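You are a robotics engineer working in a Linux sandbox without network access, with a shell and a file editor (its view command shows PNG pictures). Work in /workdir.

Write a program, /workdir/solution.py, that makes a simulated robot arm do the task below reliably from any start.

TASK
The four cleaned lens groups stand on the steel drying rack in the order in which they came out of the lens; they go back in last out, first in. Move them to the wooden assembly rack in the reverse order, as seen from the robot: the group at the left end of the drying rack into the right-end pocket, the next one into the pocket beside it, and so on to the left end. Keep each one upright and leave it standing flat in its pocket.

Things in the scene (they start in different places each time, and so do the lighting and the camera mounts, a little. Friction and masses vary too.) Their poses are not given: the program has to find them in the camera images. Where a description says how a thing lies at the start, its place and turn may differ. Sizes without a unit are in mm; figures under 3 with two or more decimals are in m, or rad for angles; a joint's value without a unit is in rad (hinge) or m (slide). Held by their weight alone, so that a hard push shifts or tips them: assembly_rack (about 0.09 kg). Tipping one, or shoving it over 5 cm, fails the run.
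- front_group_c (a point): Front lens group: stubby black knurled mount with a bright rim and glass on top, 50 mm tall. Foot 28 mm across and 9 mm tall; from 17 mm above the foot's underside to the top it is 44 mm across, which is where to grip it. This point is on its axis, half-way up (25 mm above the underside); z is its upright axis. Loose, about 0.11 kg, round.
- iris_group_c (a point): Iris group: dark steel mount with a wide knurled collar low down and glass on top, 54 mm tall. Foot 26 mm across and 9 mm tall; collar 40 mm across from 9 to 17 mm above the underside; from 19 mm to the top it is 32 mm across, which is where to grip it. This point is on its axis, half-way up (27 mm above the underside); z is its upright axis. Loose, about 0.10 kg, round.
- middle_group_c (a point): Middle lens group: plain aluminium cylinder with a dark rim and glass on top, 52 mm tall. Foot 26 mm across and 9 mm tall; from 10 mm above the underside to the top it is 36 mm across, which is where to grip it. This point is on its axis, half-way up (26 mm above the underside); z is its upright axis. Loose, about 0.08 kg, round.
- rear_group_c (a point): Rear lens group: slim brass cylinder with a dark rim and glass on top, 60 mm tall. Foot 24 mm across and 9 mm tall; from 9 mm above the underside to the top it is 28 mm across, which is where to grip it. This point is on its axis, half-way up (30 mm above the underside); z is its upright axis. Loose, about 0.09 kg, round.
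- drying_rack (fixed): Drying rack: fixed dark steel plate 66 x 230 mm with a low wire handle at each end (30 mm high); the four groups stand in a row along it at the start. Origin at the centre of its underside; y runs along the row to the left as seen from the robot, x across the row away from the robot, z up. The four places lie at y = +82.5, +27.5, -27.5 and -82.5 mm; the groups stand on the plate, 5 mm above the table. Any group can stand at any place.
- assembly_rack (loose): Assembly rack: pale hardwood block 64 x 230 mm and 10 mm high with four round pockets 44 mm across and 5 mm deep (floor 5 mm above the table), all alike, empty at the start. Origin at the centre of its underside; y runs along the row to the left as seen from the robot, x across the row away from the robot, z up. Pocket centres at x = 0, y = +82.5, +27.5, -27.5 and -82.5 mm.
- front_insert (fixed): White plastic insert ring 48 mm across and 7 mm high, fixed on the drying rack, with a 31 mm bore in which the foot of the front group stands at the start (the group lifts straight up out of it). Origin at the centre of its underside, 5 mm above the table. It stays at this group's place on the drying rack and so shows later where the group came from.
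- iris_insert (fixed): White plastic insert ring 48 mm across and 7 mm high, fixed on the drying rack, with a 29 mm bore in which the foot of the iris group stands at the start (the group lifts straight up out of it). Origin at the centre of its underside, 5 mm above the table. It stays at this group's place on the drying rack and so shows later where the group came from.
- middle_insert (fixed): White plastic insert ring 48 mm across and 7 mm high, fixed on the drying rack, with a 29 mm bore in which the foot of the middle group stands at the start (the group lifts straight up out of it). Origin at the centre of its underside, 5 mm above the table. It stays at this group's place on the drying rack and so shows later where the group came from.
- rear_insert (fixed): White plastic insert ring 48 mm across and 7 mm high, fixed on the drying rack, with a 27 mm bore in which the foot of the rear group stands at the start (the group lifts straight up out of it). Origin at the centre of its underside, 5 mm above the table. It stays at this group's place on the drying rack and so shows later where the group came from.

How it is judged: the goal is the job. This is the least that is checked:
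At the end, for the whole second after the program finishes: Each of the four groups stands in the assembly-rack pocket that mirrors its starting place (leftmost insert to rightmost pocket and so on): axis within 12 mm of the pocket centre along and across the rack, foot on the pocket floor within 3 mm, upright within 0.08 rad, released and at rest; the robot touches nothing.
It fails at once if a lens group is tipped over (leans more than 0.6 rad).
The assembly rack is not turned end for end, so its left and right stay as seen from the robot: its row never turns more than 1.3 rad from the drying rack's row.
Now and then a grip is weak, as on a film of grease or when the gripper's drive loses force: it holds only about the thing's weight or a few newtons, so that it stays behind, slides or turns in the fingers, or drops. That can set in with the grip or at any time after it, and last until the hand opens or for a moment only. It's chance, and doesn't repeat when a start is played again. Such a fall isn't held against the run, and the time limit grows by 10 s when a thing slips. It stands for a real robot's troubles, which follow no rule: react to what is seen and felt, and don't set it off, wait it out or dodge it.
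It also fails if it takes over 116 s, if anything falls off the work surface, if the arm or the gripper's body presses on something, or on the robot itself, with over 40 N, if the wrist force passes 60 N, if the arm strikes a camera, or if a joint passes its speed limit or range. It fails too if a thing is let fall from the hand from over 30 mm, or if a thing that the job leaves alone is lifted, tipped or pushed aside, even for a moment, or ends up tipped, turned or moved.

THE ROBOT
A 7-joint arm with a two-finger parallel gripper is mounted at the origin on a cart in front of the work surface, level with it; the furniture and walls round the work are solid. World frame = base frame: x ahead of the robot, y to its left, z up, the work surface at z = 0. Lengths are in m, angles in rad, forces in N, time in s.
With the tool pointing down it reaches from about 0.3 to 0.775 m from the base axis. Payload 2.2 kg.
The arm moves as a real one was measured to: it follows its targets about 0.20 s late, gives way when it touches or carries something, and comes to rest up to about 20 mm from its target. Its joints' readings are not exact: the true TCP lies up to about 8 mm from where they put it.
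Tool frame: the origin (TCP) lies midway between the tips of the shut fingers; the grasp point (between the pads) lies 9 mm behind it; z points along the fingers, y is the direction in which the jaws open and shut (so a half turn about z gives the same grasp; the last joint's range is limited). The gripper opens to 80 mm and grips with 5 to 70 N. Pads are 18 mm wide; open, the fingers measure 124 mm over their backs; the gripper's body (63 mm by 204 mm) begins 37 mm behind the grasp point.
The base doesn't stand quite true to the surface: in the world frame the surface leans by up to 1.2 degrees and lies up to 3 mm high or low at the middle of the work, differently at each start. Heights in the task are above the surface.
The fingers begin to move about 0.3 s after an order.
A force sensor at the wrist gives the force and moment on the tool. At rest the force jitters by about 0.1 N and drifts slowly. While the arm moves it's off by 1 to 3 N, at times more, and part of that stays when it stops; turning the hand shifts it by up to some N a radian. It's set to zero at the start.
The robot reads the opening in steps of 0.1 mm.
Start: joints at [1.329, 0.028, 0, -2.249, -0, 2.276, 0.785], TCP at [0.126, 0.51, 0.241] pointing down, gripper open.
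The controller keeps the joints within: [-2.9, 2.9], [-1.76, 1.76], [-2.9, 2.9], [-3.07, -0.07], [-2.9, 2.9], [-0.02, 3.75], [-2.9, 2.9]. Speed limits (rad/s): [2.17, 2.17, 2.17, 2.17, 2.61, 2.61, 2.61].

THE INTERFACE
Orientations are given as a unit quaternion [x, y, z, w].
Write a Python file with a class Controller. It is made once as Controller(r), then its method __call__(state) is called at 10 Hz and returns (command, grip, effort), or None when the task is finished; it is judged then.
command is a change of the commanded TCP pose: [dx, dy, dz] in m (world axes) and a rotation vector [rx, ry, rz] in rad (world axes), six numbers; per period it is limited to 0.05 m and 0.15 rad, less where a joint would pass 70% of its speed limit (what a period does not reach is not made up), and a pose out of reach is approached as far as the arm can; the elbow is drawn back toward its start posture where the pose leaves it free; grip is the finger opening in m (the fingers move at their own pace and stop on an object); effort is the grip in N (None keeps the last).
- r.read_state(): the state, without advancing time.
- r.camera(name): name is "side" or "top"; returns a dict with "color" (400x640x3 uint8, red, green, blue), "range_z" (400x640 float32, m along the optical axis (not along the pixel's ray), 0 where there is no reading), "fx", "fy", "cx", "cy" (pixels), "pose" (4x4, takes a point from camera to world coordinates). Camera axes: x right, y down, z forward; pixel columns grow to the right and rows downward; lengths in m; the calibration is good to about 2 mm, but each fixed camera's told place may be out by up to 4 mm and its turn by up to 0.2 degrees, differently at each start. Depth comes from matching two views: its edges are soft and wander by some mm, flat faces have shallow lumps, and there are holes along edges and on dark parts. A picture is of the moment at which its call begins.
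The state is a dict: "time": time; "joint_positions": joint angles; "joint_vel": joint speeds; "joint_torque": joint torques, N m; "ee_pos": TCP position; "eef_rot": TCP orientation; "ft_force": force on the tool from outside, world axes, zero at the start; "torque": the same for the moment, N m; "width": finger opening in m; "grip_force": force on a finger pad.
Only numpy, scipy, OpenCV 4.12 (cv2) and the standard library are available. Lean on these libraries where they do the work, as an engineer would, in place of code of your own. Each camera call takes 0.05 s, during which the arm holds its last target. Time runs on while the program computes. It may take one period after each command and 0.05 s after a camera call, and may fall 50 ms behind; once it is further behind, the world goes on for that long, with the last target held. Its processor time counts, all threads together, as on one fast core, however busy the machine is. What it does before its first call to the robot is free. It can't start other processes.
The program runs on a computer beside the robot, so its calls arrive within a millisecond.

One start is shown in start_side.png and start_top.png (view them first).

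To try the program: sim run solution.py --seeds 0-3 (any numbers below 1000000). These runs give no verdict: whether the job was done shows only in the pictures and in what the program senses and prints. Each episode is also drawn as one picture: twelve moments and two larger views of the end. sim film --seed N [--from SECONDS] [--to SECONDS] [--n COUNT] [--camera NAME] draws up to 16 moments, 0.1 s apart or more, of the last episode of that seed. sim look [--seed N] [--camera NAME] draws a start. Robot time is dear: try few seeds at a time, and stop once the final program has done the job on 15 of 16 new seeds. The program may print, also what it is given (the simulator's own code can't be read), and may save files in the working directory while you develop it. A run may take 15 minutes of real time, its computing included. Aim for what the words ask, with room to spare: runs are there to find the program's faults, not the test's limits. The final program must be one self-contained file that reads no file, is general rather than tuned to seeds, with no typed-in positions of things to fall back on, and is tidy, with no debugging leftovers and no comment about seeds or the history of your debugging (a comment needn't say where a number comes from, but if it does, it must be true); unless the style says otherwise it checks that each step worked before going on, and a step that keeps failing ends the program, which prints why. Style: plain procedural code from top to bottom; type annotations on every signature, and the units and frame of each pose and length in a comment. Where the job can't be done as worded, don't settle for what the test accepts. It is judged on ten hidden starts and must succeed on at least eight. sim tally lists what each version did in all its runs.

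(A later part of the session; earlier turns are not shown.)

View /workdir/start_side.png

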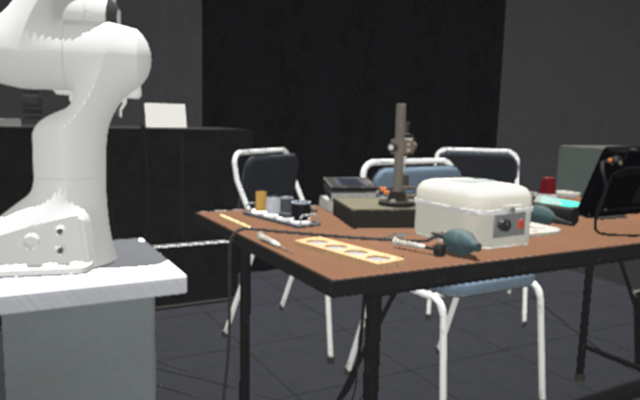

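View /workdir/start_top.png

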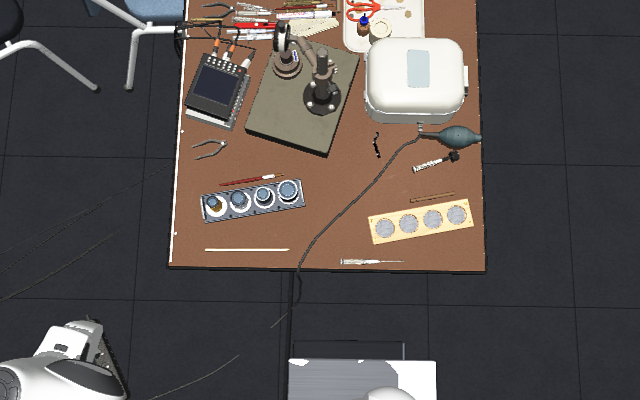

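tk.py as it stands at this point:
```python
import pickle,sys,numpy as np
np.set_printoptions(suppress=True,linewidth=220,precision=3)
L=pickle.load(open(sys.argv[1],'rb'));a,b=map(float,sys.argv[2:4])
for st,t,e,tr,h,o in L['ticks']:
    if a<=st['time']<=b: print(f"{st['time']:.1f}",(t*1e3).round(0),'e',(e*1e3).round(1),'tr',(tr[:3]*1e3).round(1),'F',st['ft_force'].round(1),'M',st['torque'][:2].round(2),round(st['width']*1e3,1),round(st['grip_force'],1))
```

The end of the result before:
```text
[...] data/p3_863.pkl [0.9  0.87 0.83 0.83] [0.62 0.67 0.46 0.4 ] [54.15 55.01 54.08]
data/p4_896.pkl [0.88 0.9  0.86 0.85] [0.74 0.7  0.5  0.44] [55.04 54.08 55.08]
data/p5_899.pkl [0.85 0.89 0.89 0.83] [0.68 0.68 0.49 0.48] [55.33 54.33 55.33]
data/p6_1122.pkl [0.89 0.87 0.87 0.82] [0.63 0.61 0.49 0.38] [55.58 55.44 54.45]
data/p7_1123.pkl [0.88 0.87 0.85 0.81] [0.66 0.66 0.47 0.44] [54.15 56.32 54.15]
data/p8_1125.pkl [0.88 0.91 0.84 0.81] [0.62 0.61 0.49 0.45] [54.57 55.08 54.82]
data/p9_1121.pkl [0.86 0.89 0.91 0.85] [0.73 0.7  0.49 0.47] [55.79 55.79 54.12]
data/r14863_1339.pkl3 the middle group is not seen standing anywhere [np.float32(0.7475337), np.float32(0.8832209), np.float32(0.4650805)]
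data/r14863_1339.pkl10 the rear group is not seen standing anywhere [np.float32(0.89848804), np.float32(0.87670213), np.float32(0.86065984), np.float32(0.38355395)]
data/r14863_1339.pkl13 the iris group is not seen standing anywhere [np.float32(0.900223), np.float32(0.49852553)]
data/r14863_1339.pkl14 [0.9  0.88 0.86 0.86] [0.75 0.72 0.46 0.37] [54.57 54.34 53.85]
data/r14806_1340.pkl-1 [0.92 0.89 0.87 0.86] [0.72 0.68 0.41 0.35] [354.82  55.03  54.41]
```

```bash
cd /workdir; cat solution.py devtail.py > dev.py; sim run dev.py --seeds 1-4
```

```text
seed 1: ran (99.15 s, 1.3 s of it while the program computed)
  peaks (forces smoothed over 0.04 s; joint_speed as a share of its limit): {'wrist_N': 4.16, 'joint_speed': 0.37}
  printed:
    4.4 sight [ 485.2 -188.    89.3   -3.2    1.5   -8.6]
    8.2 pre err [-0.8  0.2  1.6 -0.1 -0.6 -0.4] [ 1.5  1.2 -0. ]
    9.0 grip w 35.4 30.0 err [-1.3 -0.8  1.7  0.4 -0.5 -0.7] [0.2 1.  1.1]
    16.2 sight [507.9 315.   70.7  -0.8   2.2  -7.9]
    20.0 down middle early 0.8 err [ -0.4  -0.3 -11.8  -1.7   1.7  -0.6] [-0.1  0.3  1.6]
    23.6 check True rack moved [0. 0. 0. 0.] {'middle': [-5.0, -5.0]}
    23.9 sight [ 469.1 -134.   100.9   -2.8    1.6   -7.8]
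    27.7 pre err [-1.2 -0.3  1.  -0.3 -0.9 -0.4] [ 0.8  0.7 -0.5]
    28.5 grip w 27.4 30.0 err [-0.3 -0.3 -0.  -0.1  0.3 -0.1] [ 1.3  0.9 -0. ]
    35.0 sight [512.7 261.4  78.1  -1.1   2.1  -7.5]
    39.3 down rear early 0.6 err [ -0.6  -0.3 -15.6  -1.3   2.6   0.2] [0.2 0.6 3.6]
    42.6 check True rack moved [0. 0. 0. 0.] {'middle': [-5.0, -5.0], 'rear': [-5.0, -4.0]}
    42.9 sight [453.8 -91.5 100.1  -3.    1.9  -6.5]
    44.8 pre err [-0.4  0.1  1.5  0.9 -1.7 -0.6] [ 0.9  1.1 -0.8]
    45.6 grip w 43.4 30.0 err [-0.9 -0.7  1.5 -2.6  0.2 -0. ] [0.5 0.8 0.9]
    51.1 sight [520.8 209.3  68.4  -1.2   2.3  -8.2]
    55.6 down front early -0.7 err [ -0.3  -0.4 -16.3  -2.6   1.4   0. ] [-0.4  0.5  3.7]
    58.7 check True rack moved [-0.1  1.   0.   0. ] {'middle': [-4.9, -6.0], 'rear': [-4.9, -5.0], 'front': [-3.9, -3.0]}
    59.0 sight [433.  -35.6  99.6  -2.4   1.5  -7.2]
    60.6 pre err [-1.1 -0.1  0.2  0.4 -0.6 -0.7] [ 0.7  1.  -0. ]
    61.5 grip w 31.4 29.9 err [-1.5 -0.4  0.2 -2.2  1.4  0.5] [0.6 0.8 0.8]
    65.6 sight [528.4 153.1  74.   -1.1   1.9  -8.9]
    68.3 down iris early -0.9 err [-0.7 -0.3 -8.1 -0.   2.2  0.8] [0.5 0.7 1.2]
    71.5 check True rack moved [ 0.  0.  0. -6.] {'middle': [-5.3, -6.1], 'rear': [-5.0, -5.0], 'front': [-3.7, -3.0], 'iris': [-2.5, -0.9]}
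    73.5 sight [501.6 303.7  93.   -0.9   2.3  -8. ]
    75.6 pre err [ 0.4 -0.9  0.2  2.5 -0.8 -0. ] [1.1 0.7 0.2]
    76.5 grip w 35.5 29.8 err [-0.4  1.1  1.8  5.4  0.   2.2] [0.9 0.9 0. ]
    78.3 sight [502.3 312.9  77.1  -0.9   2.2  -7.7]
    80.9 down middle early -0.0 err [-0.4 -0.8 -7.  -1.5  0.7 -0.4] [-0.3  0.7  3.5]
    84.5 check True rack moved [ 0.  0.  0. 12.] {'rear': [-5.7, -6.0], 'front': [-4.0, -3.0], 'iris': [-3.5, -1.1], 'middle': [-4.0, 2.1]}
    86.4 sight [506.2 253.4  93.   -1.1   2.   -7.5]
    89.1 pre err [-1.4 -0.4  0.8 -1.9  2.3  0.4] [0.5 0.9 0.1]
    90.0 grip w 27.4 29.9 err [-1.3 -0.1  0.9 -0.8  2.4 -0.4] [0.5 0.8 0.6]
    91.8 sight [510.4 258.2  84.6  -1.2   1.9  -6.8]
    94.3 down rear early 0.2 err [-0.7 -0.5 -5.2 -1.8  0.8 -0.5] [ 0.3 -0.   2.2]
    97.7 check True rack moved [0. 0. 0. 0.] {'front': [-4.0, -3.0], 'iris': [-3.5, -1.1], 'middle': [-4.0, 2.1], 'rear': [-5.0, 0.0]}
    all four groups stand in their pockets
    /workdir/data/r15122_1490.pkl
seed 2: ran (73.72 s, 0.97 s of it while the program computed)
  peaks (forces smoothed over 0.04 s; joint_speed as a share of its limit): {'wrist_N': 4.96, 'joint_speed': 0.36}
  printed:
    2.9 sight [470.7 342.7  87.4   2.3  -3.    2.8]
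    4.8 pre err [-0.8 -0.5 -1.2 -0.9  0.9 -1. ] [0.7 0.4 0.1]
    5.6 grip w 35.5 29.7 err [-2.7  0.1 -0.1 -2.   4.  -0.1] [-0.  -0.3  1.9]
    13.2 sight [ 490.6 -213.4   59.8   -0.5    0.5    3.2]
    17.5 down middle early 0.1 err [ -0.5   0.2 -13.1   0.9   2.4   0.2] [-1.3  0.4  3.7]
    21.2 check True rack moved [ 1. -1.  0.  6.] {'middle': [-2.5, 5.9]}
    21.5 sight [477.6 281.2  88.2   2.   -2.4   3.6]
    24.5 pre err [-1.3 -0.2  0.7  0.2 -0.1  2. ] [ 0.1 -0.2  0.2]
    25.4 grip w 43.5 29.9 err [-1.4 -0.2  1.  -1.5  2.6  1.8] [ 0.4 -0.1  1.2]
    32.1 sight [ 491.6 -164.    57.7   -0.2    0.     3.2]
    36.6 down front early -0.4 err [ -0.4   0.1 -16.6   0.7   2.    0.3] [-2.   0.7  4.7]
    40.2 check True rack moved [0. 0. 0. 0.] {'middle': [-2.5, 5.9], 'front': [-1.0, 3.0]}
    40.5 sight [477.5 223.9  84.9   1.9  -2.3   3.9]
    43.5 pre err [-1.3  0.1  1.6  0.4 -0.7  0.6] [-0.1  0.3  0.6]
    44.4 grip w 27.6 29.5 err [-1.9  0.3  1.5 -1.1  2.3  0.5] [ 1.   0.2 -0.9]
    50.2 sight [ 490.  -109.8   66.8   -0.1   -0.2    3.9]
    54.2 down rear early -0.4 err [ -0.4   0.1 -12.6   0.7   2.    0.1] [-0.6  0.1  2.2]
    57.4 check True rack moved [ 0. -1.  0. -6.] {'middle': [-2.1, 7.0], 'front': [-0.9, 4.0], 'rear': [-1.2, 4.0]}
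    57.6 sight [481.6 175.3  87.7   1.7  -2.    3.8]
    60.5 pre err [-0.9 -0.   0.8  2.6  0.4  0.9] [ 0.  -0.   0.4]
    61.3 grip w 31.5 29.7 err [-1.9 -0.2  0.5 -0.1  5.7  0.3] [ 1.2  0.2 -0.2]
    66.0 sight [486.4 -52.6  62.6   0.8  -1.    2.2]
    69.2 down iris early -1.3 err [-0.8  0.2 -9.7 -0.4  2.7 -3.1] [-0.6  0.   1.9]
    72.3 check True rack moved [0. 0. 0. 0.] {'middle': [-2.1, 7.0], 'front': [-0.9, 4.0], 'rear': [-1.2, 4.0], 'iris': [-1.0, 1.0]}
    all four groups stand in their pockets
    /workdir/data/r15106_1488.pkl
seed 3: ran (69.88 s, 1.02 s of it while the program computed)
  peaks (forces smoothed over 0.04 s; joint_speed as a share of its limit): {'wrist_N': 5.15, 'joint_speed': 0.39}
  printed:
    4.4 sight [ 479.8 -218.    89.1   -0.8   -3.9   -3.1]
    6.6 pre err [-1.1 -0.1  1.2 -1.2 -2.7 -0.4] [-0.4  0.2 -0.2]
    7.4 grip w 35.4 30.0 err [-1.4  0.3  1.6 -0.  -2.  -0.2] [-1.1  0.6  2.2]
    15.0 sight [475.9 349.7  70.6   0.8  -4.   -5.5]
    19.3 down middle early -0.0 err [-0.7 -0.4 -5.  -0.6  1.7  1.3] [-1.1 -0.6  1.7]
    23.1 check True rack moved [1.  0.1 0.  0. ] {'middle': [-6.0, -4.1]}
    23.4 sight [ 464.9 -165.3   97.    -0.5   -4.3   -3.9]
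    25.0 pre err [-0.4  0.2  1.4 -1.4 -0.6 -0.3] [-0.3  0.4  0.1]
    25.9 grip w 31.4 30.0 err [-1.1 -0.4  1.4 -4.9  2.3 -1.4] [-0.5  0.2  0.9]
    32.8 sight [476.3 295.8  77.1   1.3  -4.4  -5.6]
    36.0 down iris early 0.1 err [-0.7 -0.4 -5.1 -0.5  2.   0.2] [-0.6 -0.7  2.1]
    39.6 check True rack moved [-1.  -0.1  0.   0. ] {'middle': [-5.0, -4.0], 'iris': [-3.0, -1.9]}
    39.9 sight [ 453.8 -104.3   95.7   -0.4   -4.4   -3.9]
    41.7 pre err [-1.3  0.5  0.9 -1.   0.1  2.7] [-0.6 -0.2 -0.7]
    42.6 grip w 27.4 30.0 err [-1.5  0.4  0.9 -3.6  1.4  1.4] [-0.1  0.2 -0.9]
    48.5 sight [480.2 239.1  83.1   0.7  -4.1  -3.7]
    51.7 down rear early 1.0 err [-0.8 -0.3 -8.  -0.2  2.3 -0.9] [-1.6 -0.5  3.7]
    54.8 check True rack moved [1.  0.1 0.  0. ] {'middle': [-6.0, -4.1], 'iris': [-4.0, -2.0], 'rear': [-6.0, -3.1]}
    55.0 sight [442.6 -61.5  95.7   0.5  -4.4  -4.8]
    56.8 pre err [-1.   0.5  0.9 -0.9 -0.9  2.9] [ 0.5 -0.1 -0.3]
    57.6 grip w 43.4 30.0 err [-1.5 -0.8  0.8 -4.1  0.8  2.4] [-0.4 -0.2  1.2]
    62.1 sight [486.  187.5  67.4   0.7  -4.1  -4.7]
    65.2 down front early 1.0 err [ -0.5  -0.2 -14.   -0.3   1.6   2.1] [-2.  -1.   3.4]
    68.4 check True rack moved [0. 0. 0. 6.] {'middle': [-5.5, -4.0], 'iris': [-3.8, -2.0], 'rear': [-6.2, -3.1], 'front': [-3.5, -2.0]}
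    all four groups stand in their pockets
    /workdir/data/r15094_1489.pkl
seed 4: ran (69.61 s, 1.06 s of it while the program computed)
  peaks (forces smoothed over 0.04 s; joint_speed as a share of its limit): {'wrist_N': 6.16, 'joint_speed': 0.34}
  printed:
    3.0 sight [482.8 310.6  90.1  -2.8  -2.2  -5.6]
    6.7 pre err [-0.8 -0.6  1.2 -0.9  0.8 -0.6] [ 1.  -0.7 -0.2]
    7.5 grip w 28.0 29.1 err [-1.6 -0.4  0.5 -0.6  2.7 -0.2] [ 2.3  0.2 -0.7]
    14.4 sight [ 453.3 -190.7   75.6   -6.5   -0.1   -5.2]
    18.3 down rear early -1.6 err [-0.5  0.5 -9.4  0.8  2.   0.4] [-0.6 -0.2  3.3]
    21.9 check True rack moved [ 0.1 -1.   0.   6. ] {'rear': [-1.6, 5.0]}
    22.2 sight [492.2 244.4  94.   -2.8  -1.7  -6.5]
    24.4 pre err [ 0.4  0.9  1.   2.2 -0.6  7.9] [ 0.9 -0.5 -0.7]
    25.2 grip w 35.8 29.3 err [-3.1  0.3 -0.1 -1.5  5.8 12.2] [ 1.  -0.4  1.6]
    31.4 sight [ 452.2 -139.4   69.7   -6.1   -0.    -4.2]
    35.9 down middle early 0.3 err [ -0.3   0.2 -13.3   0.6   2.2   0.2] [-0.6  0.1  3.2]
    39.1 check True rack moved [0. 0. 0. 0.] {'rear': [-1.6, 5.0], 'middle': [-2.0, 5.0]}
    39.4 sight [492.  198.5  97.3  -3.3  -1.7  -4.8]
    41.3 pre err [-1.1  0.4 -2.1  1.6  1.5 -0.2] [ 0.9  0.  -0. ]
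    42.1 grip w 31.6 29.4 err [-2.3 -1.1 -0.5 -0.9  5.2 -1.7] [ 0.3 -0.4  1.9]
    47.5 sight [448.8 -85.1  67.1  -5.9  -0.6  -4.3]
    51.5 down iris early -0.4 err [ -0.3   0.1 -12.6   0.5   2.   -0. ] [-0.3  0.2  2.6]
    54.5 check True rack moved [0. 0. 0. 0.] {'rear': [-1.6, 5.0], 'middle': [-2.0, 5.0], 'iris': [-1.0, 0.0]}
    54.8 sight [496.7 137.7  94.3  -3.4  -1.5  -5.5]
    57.4 pre err [-1.4 -0.2  0.3  3.4  0.8 -0.4] [ 0.8 -0.5 -0.4]
    58.3 grip w 43.5 29.8 err [-2.4 -0.6 -0.1  3.   5.8 -1. ] [ 0.7 -0.3  1.9]
    62.3 sight [443.4 -27.2  67.9  -5.1  -0.9  -4.4]
    65.1 down front early -0.2 err [ -0.3  -0.1 -10.8  -1.2   1.3   0.3] [-1.3 -0.1  4.1]
    68.2 check True rack moved [ 0.1 -1.   0.   0. ] {'rear': [-1.6, 6.0], 'middle': [-2.1, 6.0], 'iris': [-1.1, 1.0], 'front': [-3.1, 1.0]}
    all four groups stand in their pockets
    /workdir/data/r15096_1497.pkl
seed 1 drawn, picture: /workdir/pics/film_27_1.png
seed 2 drawn, picture: /workdir/pics/film_27_2.png
seed 3 drawn, picture: /workdir/pics/film_27_3.png
seed 4 drawn, picture: /workdir/pics/film_27_4.png
4 run
```

```bash
cd /workdir; cat > reg.py <<'E'
import pickle,sys,numpy as np,solution as S
np.set_printoptions(suppress=True,linewidth=200,precision=1)
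A=[];B=[];tag=[]
for f in sys.argv[1:]:
    L=pickle.load(open(f,'rb'));sc=L['scene'];P=S.places(sc['rack']);cam=L['views'][1][1]['pose'][:3,3]
    sd=L['sides']
    if len(sd)!=8: sd=sd[:8]
    checks=[a for t,a in L['ev'] if a[0]=='check'];downs=[a for t,a in L['ev'] if a[0]=='down']
    for i in range(len(sd)//2):
        pk,pl=sd[2*i],sd[2*i+1];name=downs[i][1]
        obs=np.mean([c[4][name] for c in checks[i:4] if name in c[4]],0)
        def jac(s):
            t=s[3];b=np.arctan2(t[1],t[0]);c=t[:3]+[0,0,.295]-cam
            return np.c_[-np.array([np.cos(b),np.sin(b)]),-np.array([np.sin(b),-np.cos(b)]),c[:2]/c[2]]
        ax=lambda s:np.array([[np.cos(s[3][3]),np.sin(s[3][3])],[-np.sin(s[3][3]),np.cos(s[3][3])]])
        Jp,Jl=ax(pk)@jac(pk),ax(pl)@jac(pl);ep,el=ax(pk)@pk[4][:2]*1e3,ax(pl)@pl[4][:2]*1e3;o=ax(pl)@obs
        A+=[Jl[0],Jl[1]-Jp[1]];B+=[o[0]+el[0],o[1]+el[1]-ep[1]]
A=np.array(A);B=np.array(B)
print('raw',B.reshape(-1,8),sep='\n')
for cols in ([0],[0,1],[0,2],[0,1,2]):
    w=np.linalg.lstsq(A[:,cols],B,rcond=None)[0];r=B-A[:,cols]@w;print(cols,w,r.reshape(-1,2).std(0));print(r.reshape(-1,8))
E
python3 reg.py data/r15122_1490.pkl data/r15106_1488.pkl data/r15094_1489.pkl data/r15096_1497.pkl; python3 tk.py data/r15122_1490.pkl 4 20.5 | awk 'NR%2==0'
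```

```text
raw
[[-6.3 -5.4 -6.2 -4.2 -4.6 -3.  -3.3 -0.9]
 [-2.5  7.2 -1.2  4.  -1.4  4.  -1.7  1.3]
 [-6.6 -4.2 -4.5 -2.4 -7.1 -3.7 -4.2 -2.6]
 [-1.7  6.4 -2.   4.8 -1.3  0.3 -3.3  1.3]]
[0] [4.2] [2.1 1.3]
[[-2.5 -1.1 -2.3 -0.5 -0.5 -0.   0.8  1.3]
 [ 1.2  3.1  2.7  0.6  2.6  1.3  2.4 -0.5]
 [-3.   0.6 -0.7  1.8 -3.2 -0.3 -0.2  0. ]
 [ 2.   2.5  1.9  1.6  2.7 -2.1  0.8 -0.2]]
[0, 1] [4.2 5.2] [1.  1.4]
[[-0.4 -1.8 -0.6 -1.2  0.7 -0.6  1.5  0.9]
 [-1.   2.8  0.9  0.3  1.3  1.1  1.7 -0.7]
 [-0.3  0.3  1.7  1.6 -1.2 -0.4  1.3 -0.1]
 [-0.3  2.4  0.   1.5  1.4 -2.2  0.1 -0.3]]
[0, 2] [1.7 6.9] [1.9 1.2]
[[-2.7 -0.  -2.6  0.2 -0.9  0.3  0.4  1.3]
 [ 0.7  1.9  2.1 -0.3  1.9  0.7  1.7 -0.9]
 [-3.4  1.7 -1.2  2.6 -3.8  0.2 -0.8  0.3]
 [ 1.2  1.4  1.   0.9  1.7 -2.6 -0.3 -0.5]]
[0, 1, 2] [2.1 5.  5.7] [0.9 1.2]
[[-0.7 -0.9 -0.9 -0.6  0.3 -0.3  1.2  1. ]
 [-1.3  1.8  0.5 -0.4  0.8  0.6  1.1 -1. ]
 [-0.7  1.3  1.2  2.3 -1.8  0.   0.7  0.1]
 [-0.9  1.5 -0.6  0.9  0.6 -2.6 -0.8 -0.5]]
4.1 [ 486. -195.   90.  313.] e [ 5.6  5.8  0.2 -2.8 -4.1  1. ] tr [ 8.9  4.9 -2.9] F [ 1.1 -0.1 -0.5] M [-0.22  0.03] 59.9 0.0
4.3 [ 486. -195.   90.  313.] e [ 4.3 -1.1  1.  -6.2 -1.1 -2.4] tr [11.1  1.1 -1.8] F [ 0.9  0.3 -0.4] M [-0.15  0.03] 59.9 0.0
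4.6 [ 486. -195.   90.  313.] e [  0.1 -10.4   8.6 -10.    6.4  -8.2] tr [  9.6 -10.3   8.5] F [ 1.   1.5 -0.3] M [-0.02  0.01] 59.9 0.0
4.8 [ 486. -195.   90.  313.] e [ -7.4  -0.8   0.9   1.7  18.6 -11.8] tr [ 1.4 -6.4  5.4] F [1.8 0.4 0.5] M [-0.07 -0.08] 59.9 0.0
5.0 [ 486. -195.   90.  313.] e [-4.4  7.3 -1.4  2.4  7.7 -8.1] tr [-0.   2.5  3. ] F [-0.2 -0.3 -0. ] M [-0.13  0.04] 59.9 0.0
5.2 [ 486. -195.   90.  313.] e [-2.9  1.   1.5 -3.5 -1.8 -4.5] tr [-0.9  0.3  5.3] F [0.7 0.2 0.3] M [-0.06 -0.01] 59.9 0.0
5.4 [ 486. -195.   86.  313.] e [-3.2 -4.8  2.4 -4.1 -5.8 -5.5] tr [-2.9 -5.9  7.4] F [ 1.   1.4 -0.2] M [-0.02 -0.05] 59.9 0.0
5.6 [ 486. -195.   76.  313.] e [-0.7  1.  -1.6 -3.2 -4.5  1. ] tr [-2.3 -2.6  4.6] F [2.2 0.8 0.6] M [-0.09 -0.03] 59.9 0.0
5.8 [ 486. -195.   62.  313.] e [ 3.1  2.7 -6.3 -6.5 -4.2  6. ] tr [ 1.6  0.4 -1.5] F [0.4 1.  0.1] M [-0.11 -0.  ] 59.9 0.0
6.0 [ 486. -195.   49.  313.] e [ 2.8 -3.7 -7.3 -4.5  2.2 -4.5] tr [ 3.2 -5.  -6.7] F [-0.3  1.1 -0.5] M [-0.04 -0.01] 59.9 0.0
6.2 [ 486. -195.   40.  313.] e [ 4.5 -5.  -0.2 -0.1 -1.8 -5.2] tr [ 6.6 -9.  -3.5] F [ 1.6  2.  -0.9] M [-0.04 -0.01] 59.9 0.0
6.4 [ 486. -195.   37.  313.] e [ 4.9  0.6  3.5  0.6 -5.6  3.6] tr [ 9.9 -5.9  0.8] F [ 0.3  1.3 -1. ] M [-0.09 -0.  ] 59.9 0.0
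6.6 [ 486. -195.   37.  313.] e [-0.4  2.2 -0.3 -0.4  0.3  1.7] tr [ 7.1 -3.5 -1.1] F [ 1.1  1.4 -0. ] M [-0.1  -0.04] 59.9 0.0
6.8 [ 486. -195.   37.  313.] e [-2.7 -1.1 -1.6 -0.6  1.7 -4.3] tr [ 4.2 -5.8 -2.9] F [1.  1.2 0.3] M [-0.05 -0.04] 59.9 0.0
7.0 [ 486. -195.   37.  313.] e [-1.8 -0.5 -0.3 -0.1 -1.1 -1.3] tr [ 3.5 -6.  -2.5] F [0.3 1.8 0.2] M [-0.05 -0.03] 59.9 0.0
7.2 [ 486. -195.   37.  313.] e [-0.4  2.4  0.7  0.1 -1.4  1.2] tr [ 4.  -3.1 -1.5] F [ 0.5  1.3 -0.4] M [-0.09 -0.02] 59.9 0.0
7.4 [ 486. -195.   37.  313.] e [-1.2  1.2  0.7 -0.1 -0.2 -0.1] tr [ 2.9 -2.8 -1.1] F [-0.1  0.7  0.4] M [-0.07 -0.02] 59.9 0.0
7.6 [ 486. -195.   37.  313.] e [-2.1 -1.1  0.8  0.  -0.5 -1.3] tr [ 1.2 -4.7 -0.5] F [ 0.5  1.1 -0. ] M [-0.05 -0.04] 59.9 0.0
7.8 [ 486. -195.   37.  313.] e [-1.2  0.4  1.1  0.4 -0.8  0.1] tr [ 0.9 -3.9  0.2] F [1.  0.2 0.9] M [-0.05 -0.02] 59.9 0.0
8.0 [ 486. -195.   37.  313.] e [-0.1  2.   1.4  0.3 -0.9  0.9] tr [ 1.3 -1.7  1.3] F [ 1.   0.7 -0.1] M [-0.09 -0.02] 59.9 0.0
8.2 [ 486. -195.   37.  313.] e [-0.8  0.2  1.6 -0.1 -0.6 -0.4] tr [ 1.1 -1.7  1.8] F [ 1.5  1.2 -0. ] M [-0.06 -0.02] 59.9 0.0
8.4 [ 486. -195.   37.  313.] e [-1.5 -1.3  1.6  0.1 -0.5 -1. ] tr [ 1.1 -1.7  1.8] F [0.7 1.1 0.2] M [-0.05 -0.02] 59.9 0.0
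8.6 [ 486. -195.   37.  313.] e [-1.3 -1.   1.7  0.2 -0.7 -0.8] tr [ 1.1 -1.7  1.8] F [0.7 1.1 0.1] M [-0.07 -0.03] 53.8 0.0
8.8 [ 486. -195.   37.  313.] e [-1.3 -0.8  1.7  0.2 -0.7 -0.6] tr [ 1.1 -1.7  1.8] F [0.7 1.2 0.2] M [-0.07  0.01] 35.4 30.0
9.0 [ 486. -195.   38.  313.] e [-1.3 -0.8  1.7  0.4 -0.5 -0.7] tr [ 0.7 -1.9  2.3] F [0.2 1.  1.1] M [-0.04  0.04] 35.4 30.0
9.2 [ 486. -195.   45.  313.] e [-1.4 -0.8  2.7  0.4 -0.3 -0.7] tr [-0.1 -2.4  4.3] F [ 0.6  1.  -0.3] M [-0.05 -0.03] 35.4 30.0
9.4 [ 486. -195.   56.  313.] e [-1.9  0.1  5.7  2.   2.9 -0.5] tr [-1.5 -1.9  9.2] F [ 0.5  1.6 -1.8] M [-0.06 -0.  ] 35.4 30.0
9.6 [ 486. -195.   63.  313.] e [-2.8  0.5  5.   4.7 11.4 -0.4] tr [-3.6 -1.4 12.1] F [ 0.2  1.5 -1. ] M [-0.06 -0.  ] 35.4 30.0
9.8 [ 486. -195.   64.  313.] e [-2.6  0.5 -2.   2.3  9.1 -0.2] tr [-5.2 -1.   7.5] F [1.5 0.2 0.7] M [-0.06 -0.01] 35.4 30.0
10.0 [ 488. -195.   64.  312.] e [ 0.1 -0.1 -4.4  0.3  4.7  0.2] tr [-3.8 -1.3  3.3] F [ 1.   1.  -0.6] M [-0.08 -0.01] 35.4 30.0
10.2 [ 498. -190.   64.  309.] e [ 4.5 -1.1 -1.9 -1.1 -1.5 -0. ] tr [ 1.1 -2.6  3.5] F [ 1.1  0.8 -0.6] M [-0.09  0.02] 35.4 30.0
10.4 [ 517. -182.   64.  304.] e [ 8.  -1.7 -2.8 -1.1  2.4 -0.1] tr [ 7.7 -4.   1.5] F [ 0.4  0.6 -1.1] M [-0.07  0.05] 35.4 30.0
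10.6 [ 535. -172.   64.  298.] e [ 6.2  0.  -4.8 -1.3  9.2  0.4] tr [10.8 -3.2 -2.5] F [ 1.7  0.6 -1.5] M [-0.1   0.02] 35.4 30.0
10.8 [ 547. -158.   64.  292.] e [ 1.7  0.5 -2.8 -2.3  3.8 -0.1] tr [ 9.6 -2.5 -3.3] F [-0.   1.8 -1.2] M [-0.09 -0.05] 35.4 30.0
11.0 [ 550. -136.   64.  285.] e [-1.8 -0.2  2.6 -1.7 -0.4 -0.9] tr [ 6.6 -3.   0.9] F [ 0.7  0.4 -1.2] M [-0.08 -0.08] 35.4 30.0
11.2 [ 547. -114.   64.  279.] e [-3.2  1.2  4.3 -1.  -1.2 -0.2] tr [ 4.  -1.6  4.5] F [ 0.7  0.6 -0.2] M [-0.09 -0.04] 35.4 30.0
11.4 [543. -91.  64. 273.] e [-8.1  2.3  4.5 -1.3 -3.  -0.1] tr [-3.2  0.4  7.3] F [ 2.1  1.  -2.8] M [-0.08 -0.09] 35.4 30.0
11.6 [537. -70.  64. 267.] e [ -6.    0.2   4.2  -2.8 -14.4  -0.4] tr [-6.2 -0.4  9.7] F [-0.2  0.9 -1.5] M [-0.06 -0.08] 35.4 30.0
11.8 [530. -49.  64. 261.] e [ -0.7  -0.4   0.4  -1.3 -15.8  -0.1] tr [-3.9 -1.1  8.2] F [ 0.8  1.4 -0.9] M [-0.04 -0.04] 35.4 30.0
12.0 [524. -28.  64. 255.] e [ 0.4  0.9 -1.6  1.3 -4.   0.6] tr [-3.   0.1  6. ] F [ 2.6 -0.8 -1. ] M [-0.07 -0.05] 35.4 30.0
12.2 [527.  -8.  64. 250.] e [ 1.5  0.5  0.4  0.7 -4.3  0.3] tr [-1.6  0.3  7.3] F [0.7 1.3 0.3] M [-0.06  0.  ] 35.4 30.0
12.4 [532.  13.  64. 244.] e [ 2.4 -0.4  0.7  0.7 -4.4 -0.3] tr [ 0.3 -0.4  8. ] F [0.3 0.4 0.3] M [-0.05 -0.04] 35.4 30.0
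12.6 [525.  33.  64. 239.] e [ 4.3 -0.1 -0.9  1.3 -0.  -0.1] tr [ 4.  -0.3  6.7] F [ 0.8  1.3 -0.6] M [-0.05 -0.04] 35.4 30.0
12.8 [510.  50.  64. 234.] e [ 1.2  0.5 -1.6  1.1  2.1  0.3] tr [3.3 0.3 5.3] F [ 0.9  1.1 -1. ] M [-0.06 -0.04] 35.4 30.0
13.0 [494.  68.  64. 229.] e [-6.3 -0.2  0.3  1.2 -2.2  0.5] tr [-4.3 -0.2  6.2] F [ 1.2 -0.6  0.4] M [-0.05 -0.1 ] 35.4 30.0
13.2 [481.  86.  64. 224.] e [-4.9 -0.6  4.   2.1 -5.9  0.3] tr [-6.9 -0.8 10.6] F [1.7 1.3 0.4] M [-0.04 -0.04] 35.4 30.0
13.4 [470. 106.  64. 218.] e [ 0.7 -0.   1.5  2.6 -3.2 -0.2] tr [-3.6 -0.5 10.6] F [ 0.2  0.1 -1.9] M [-0.05  0.  ] 35.4 30.0
13.6 [463. 127.  64. 212.] e [ 1.8  0.5 -3.9  2.   1.5 -0.1] tr [-1.9  0.1  5.4] F [ 0.8 -0.3 -0.8] M [-0.04 -0.01] 35.4 30.0
13.8 [457. 149.  64. 206.] e [ 1.2  0.9 -3.3  1.9  1.7  0.3] tr [-1.5  0.8  3.5] F [ 1.8 -0.4 -1.6] M [-0.04 -0.03] 35.4 30.0
14.0 [455. 172.  64. 200.] e [ 2.5  1.1 -2.1  2.4  0.5  0.1] tr [0.6 1.6 2.9] F [ 1.4 -0.2 -1.2] M [-0.04 -0.03] 35.4 30.0
14.2 [454. 195.  64. 194.] e [ 5.5  1.8 -2.4  1.6  2.5 -0.4] tr [5.3 3.  1.4] F [0.4 0.3 0.3] M [-0.06  0.02] 35.4 30.0
14.4 [452. 218.  64. 187.] e [ 4.3  2.  -4.1 -2.3 11.6 -0.3] tr [ 7.6  4.4 -2. ] F [ 0.4  1.6 -0.3] M [-0.05 -0.01] 35.4 30.0
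14.6 [450. 242.  64. 181.] e [-0.   0.9 -2.2 -6.4 16.   0.1] tr [ 5.3  4.3 -2.5] F [ 1.5  1.3 -0.7] M [-0.04 -0.04] 35.4 30.0
14.8 [450. 266.  64. 174.] e [ 0.2  0.5  1.7 -2.3  3.7 -0.3] tr [5.4 4.5 0.5] F [ 0.9  0.6 -1.7] M [-0.06 -0.01] 35.4 30.0
15.0 [451. 289.  64. 168.] e [ 0.6  0.2  0.7 -1.1  1.2 -0.2] tr [6.  4.4 0.6] F [ 0.7 -0.6 -0. ] M [-0.04 -0.02] 35.4 30.0
15.2 [460. 306.  64. 161.] e [ 0.9 -0.  -2.1 -2.3  3.8 -0.2] tr [ 6.7  4.3 -2.1] F [-0.2 -0.  -2.1] M [-0.05 -0.02] 35.4 30.0
15.4 [479. 314.  64. 155.] e [ 2.8 -0.7 -1.8 -1.6  1.4 -1.2] tr [ 9.3  3.6 -3.1] F [ 1.   0.9 -0.1] M [0.   0.02] 35.4 30.0
15.6 [495. 315.  64. 150.] e [ 3.  -1.4  0.2 -1.3 -0.7 -1.5] tr [11.4  2.3 -2. ] F [-0.1  0.8 -1.7] M [-0.01 -0.  ] 35.4 30.0
15.8 [503. 315.  64. 148.] e [-0.9 -0.8  1.   2.8  2.8  7.2] tr [ 8.9  2.1 -1. ] F [ 1.5  1.2 -2.1] M [-0.02 -0.08] 35.4 30.0
16.0 [503. 315.  64. 148.] e [-2.9 -1.1  1.7  5.5  3.7 13.7] tr [6.  1.4 0.4] F [ 1.1 -0.1 -0.7] M [-0.02 -0.07] 35.4 30.0
16.2 [503. 315.  64. 148.] e [-4.3 -2.2  1.5  6.1  2.6  7.2] tr [ 3.1 -0.5  1.3] F [ 0.3  0.4 -0.9] M [-0.03 -0.04] 35.4 30.0
16.5 [503. 315.  64. 148.] e [-4.2 -2.2  1.6  6.2  2.4 -0.1] tr [ 0.6 -1.8  2.2] F [ 0.5  0.5 -0.9] M [-0.02 -0.03] 35.4 30.0
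16.7 [503. 315.  64. 148.] e [-3.1 -1.5  2.5  7.6  0.1 -0.3] tr [-0.7 -2.4  4.2] F [ 0.3  0.8 -0.7] M [-0.02 -0.02] 35.4 30.0
16.9 [503. 315.  64. 148.] e [-1.9 -0.9  3.5  8.4 -2.6 -0.4] tr [-1.2 -2.5  6.9] F [ 0.6  0.8 -1.1] M [-0.02 -0.04] 35.4 30.0
17.1 [503. 315.  64. 148.] e [-1.7 -0.9  2.8  5.5 -3.6 -0.2] tr [-2.1 -3.   8.2] F [ 0.4  0.6 -0.8] M [-0.03 -0.04] 35.4 30.0
17.3 [503. 315.  64. 148.] e [-1.1 -0.5  0.4  3.  -2.9 -0.2] tr [-2.5 -3.2  7.3] F [ 0.3  0.5 -1.1] M [-0.04 -0.04] 35.4 30.0
17.5 [503. 315.  64. 148.] e [ 0.2  0.2 -0.4  2.9 -3.9 -0.2] tr [-2.5 -3.2  7.3] F [ 0.9  0.7 -0.7] M [-0.03 -0.05] 35.4 30.0
17.7 [503. 315.  62. 148.] e [ 0.9  0.5  0.1  3.  -5.5 -0.1] tr [-2.1 -3.   7.3] F [ 0.5  0.8 -1.2] M [-0.04 -0.04] 35.4 30.0
17.9 [503. 315.  58. 148.] e [ 1.2  0.6 -0.8  2.7 -6.3 -0.1] tr [-1.3 -2.6  7.3] F [ 1.3  1.2 -0.7] M [-0.03 -0.05] 35.4 30.0
18.1 [503. 315.  54. 148.] e [ 1.8  0.9 -3.4  1.9 -5.3 -0.2] tr [ 0.2 -1.9  7.3] F [ 1.   1.2 -0.9] M [-0.04 -0.05] 35.4 30.0
18.3 [503. 315.  50. 148.] e [ 2.2  1.3 -6.3 -0.  -2.2 -0. ] tr [ 1.7 -0.9  7.3] F [ 1.1  0.6 -0.6] M [-0.04 -0.03] 35.4 30.0
18.5 [503. 315.  46. 148.] e [ 2.1  1.7 -8.3 -0.4 -1.4  0.4] tr [3.  0.3 7.3] F [ 0.4  0.4 -0.4] M [-0.04 -0.04] 35.4 30.0
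18.7 [503. 315.  42. 148.] e [ 2.5  2.  -8.2 -0.5 -1.9  0.4] tr [4.6 1.6 7.3] F [ 0.9  0.5 -0.8] M [-0.04 -0.03] 35.4 30.0
18.9 [503. 315.  38. 148.] e [ 2.8  2.1 -7.9 -1.  -1.8  0.5] tr [6.5 3.  7.3] F [ 0.6  0.6 -0.4] M [-0.05 -0.03] 35.4 30.0
19.1 [503. 315.  34. 148.] e [ 2.1  1.7 -8.2 -1.6 -1.5  0.8] tr [7.5 3.8 7.3] F [ 0.4  0.3 -1.3] M [-0.04 -0.02] 35.4 30.0
19.3 [503. 315.  30. 148.] e [ 0.6  0.9 -8.5 -2.1 -1.3  1.2] tr [7.1 4.  7.3] F [ 1.1  0.  -1. ] M [-0.04 -0.04] 35.4 30.0
19.5 [503. 315.  26. 148.] e [ 0.2  0.5 -8.3 -1.6 -1.3  0.7] tr [6.9 4.  7.3] F [ 1.2  0.2 -0.8] M [-0.05 -0.04] 35.4 30.0
19.7 [503. 315.  24. 148.] e [ 0.5  0.1 -8.3 -1.1 -0.8 -0.5] tr [7.1 4.  7.3] F [-2.3 -1.   7.9] M [-0.44  0.47] 35.4 30.0
19.9 [503. 315.  24. 148.] e [ -0.3  -0.3 -11.3  -1.7   1.4  -0.6] tr [7.1 4.  7.3] F [0.1 0.2 1.6] M [-0.11  0.08] 35.4 30.0
20.1 [503. 315.  24. 148.] e [ -0.4  -0.3 -11.8  -1.5   1.8  -0.7] tr [7.1 4.  7.3] F [-0.   0.3  1.5] M [-0.1  0.1] 35.4 30.0
20.3 [503. 315.  24. 148.] e [ -0.5  -0.4 -11.8  -1.4   2.   -0.8] tr [7.1 4.  7.3] F [-0.1  0.2  1.3] M [-0.09  0.1 ] 35.4 30.0
```

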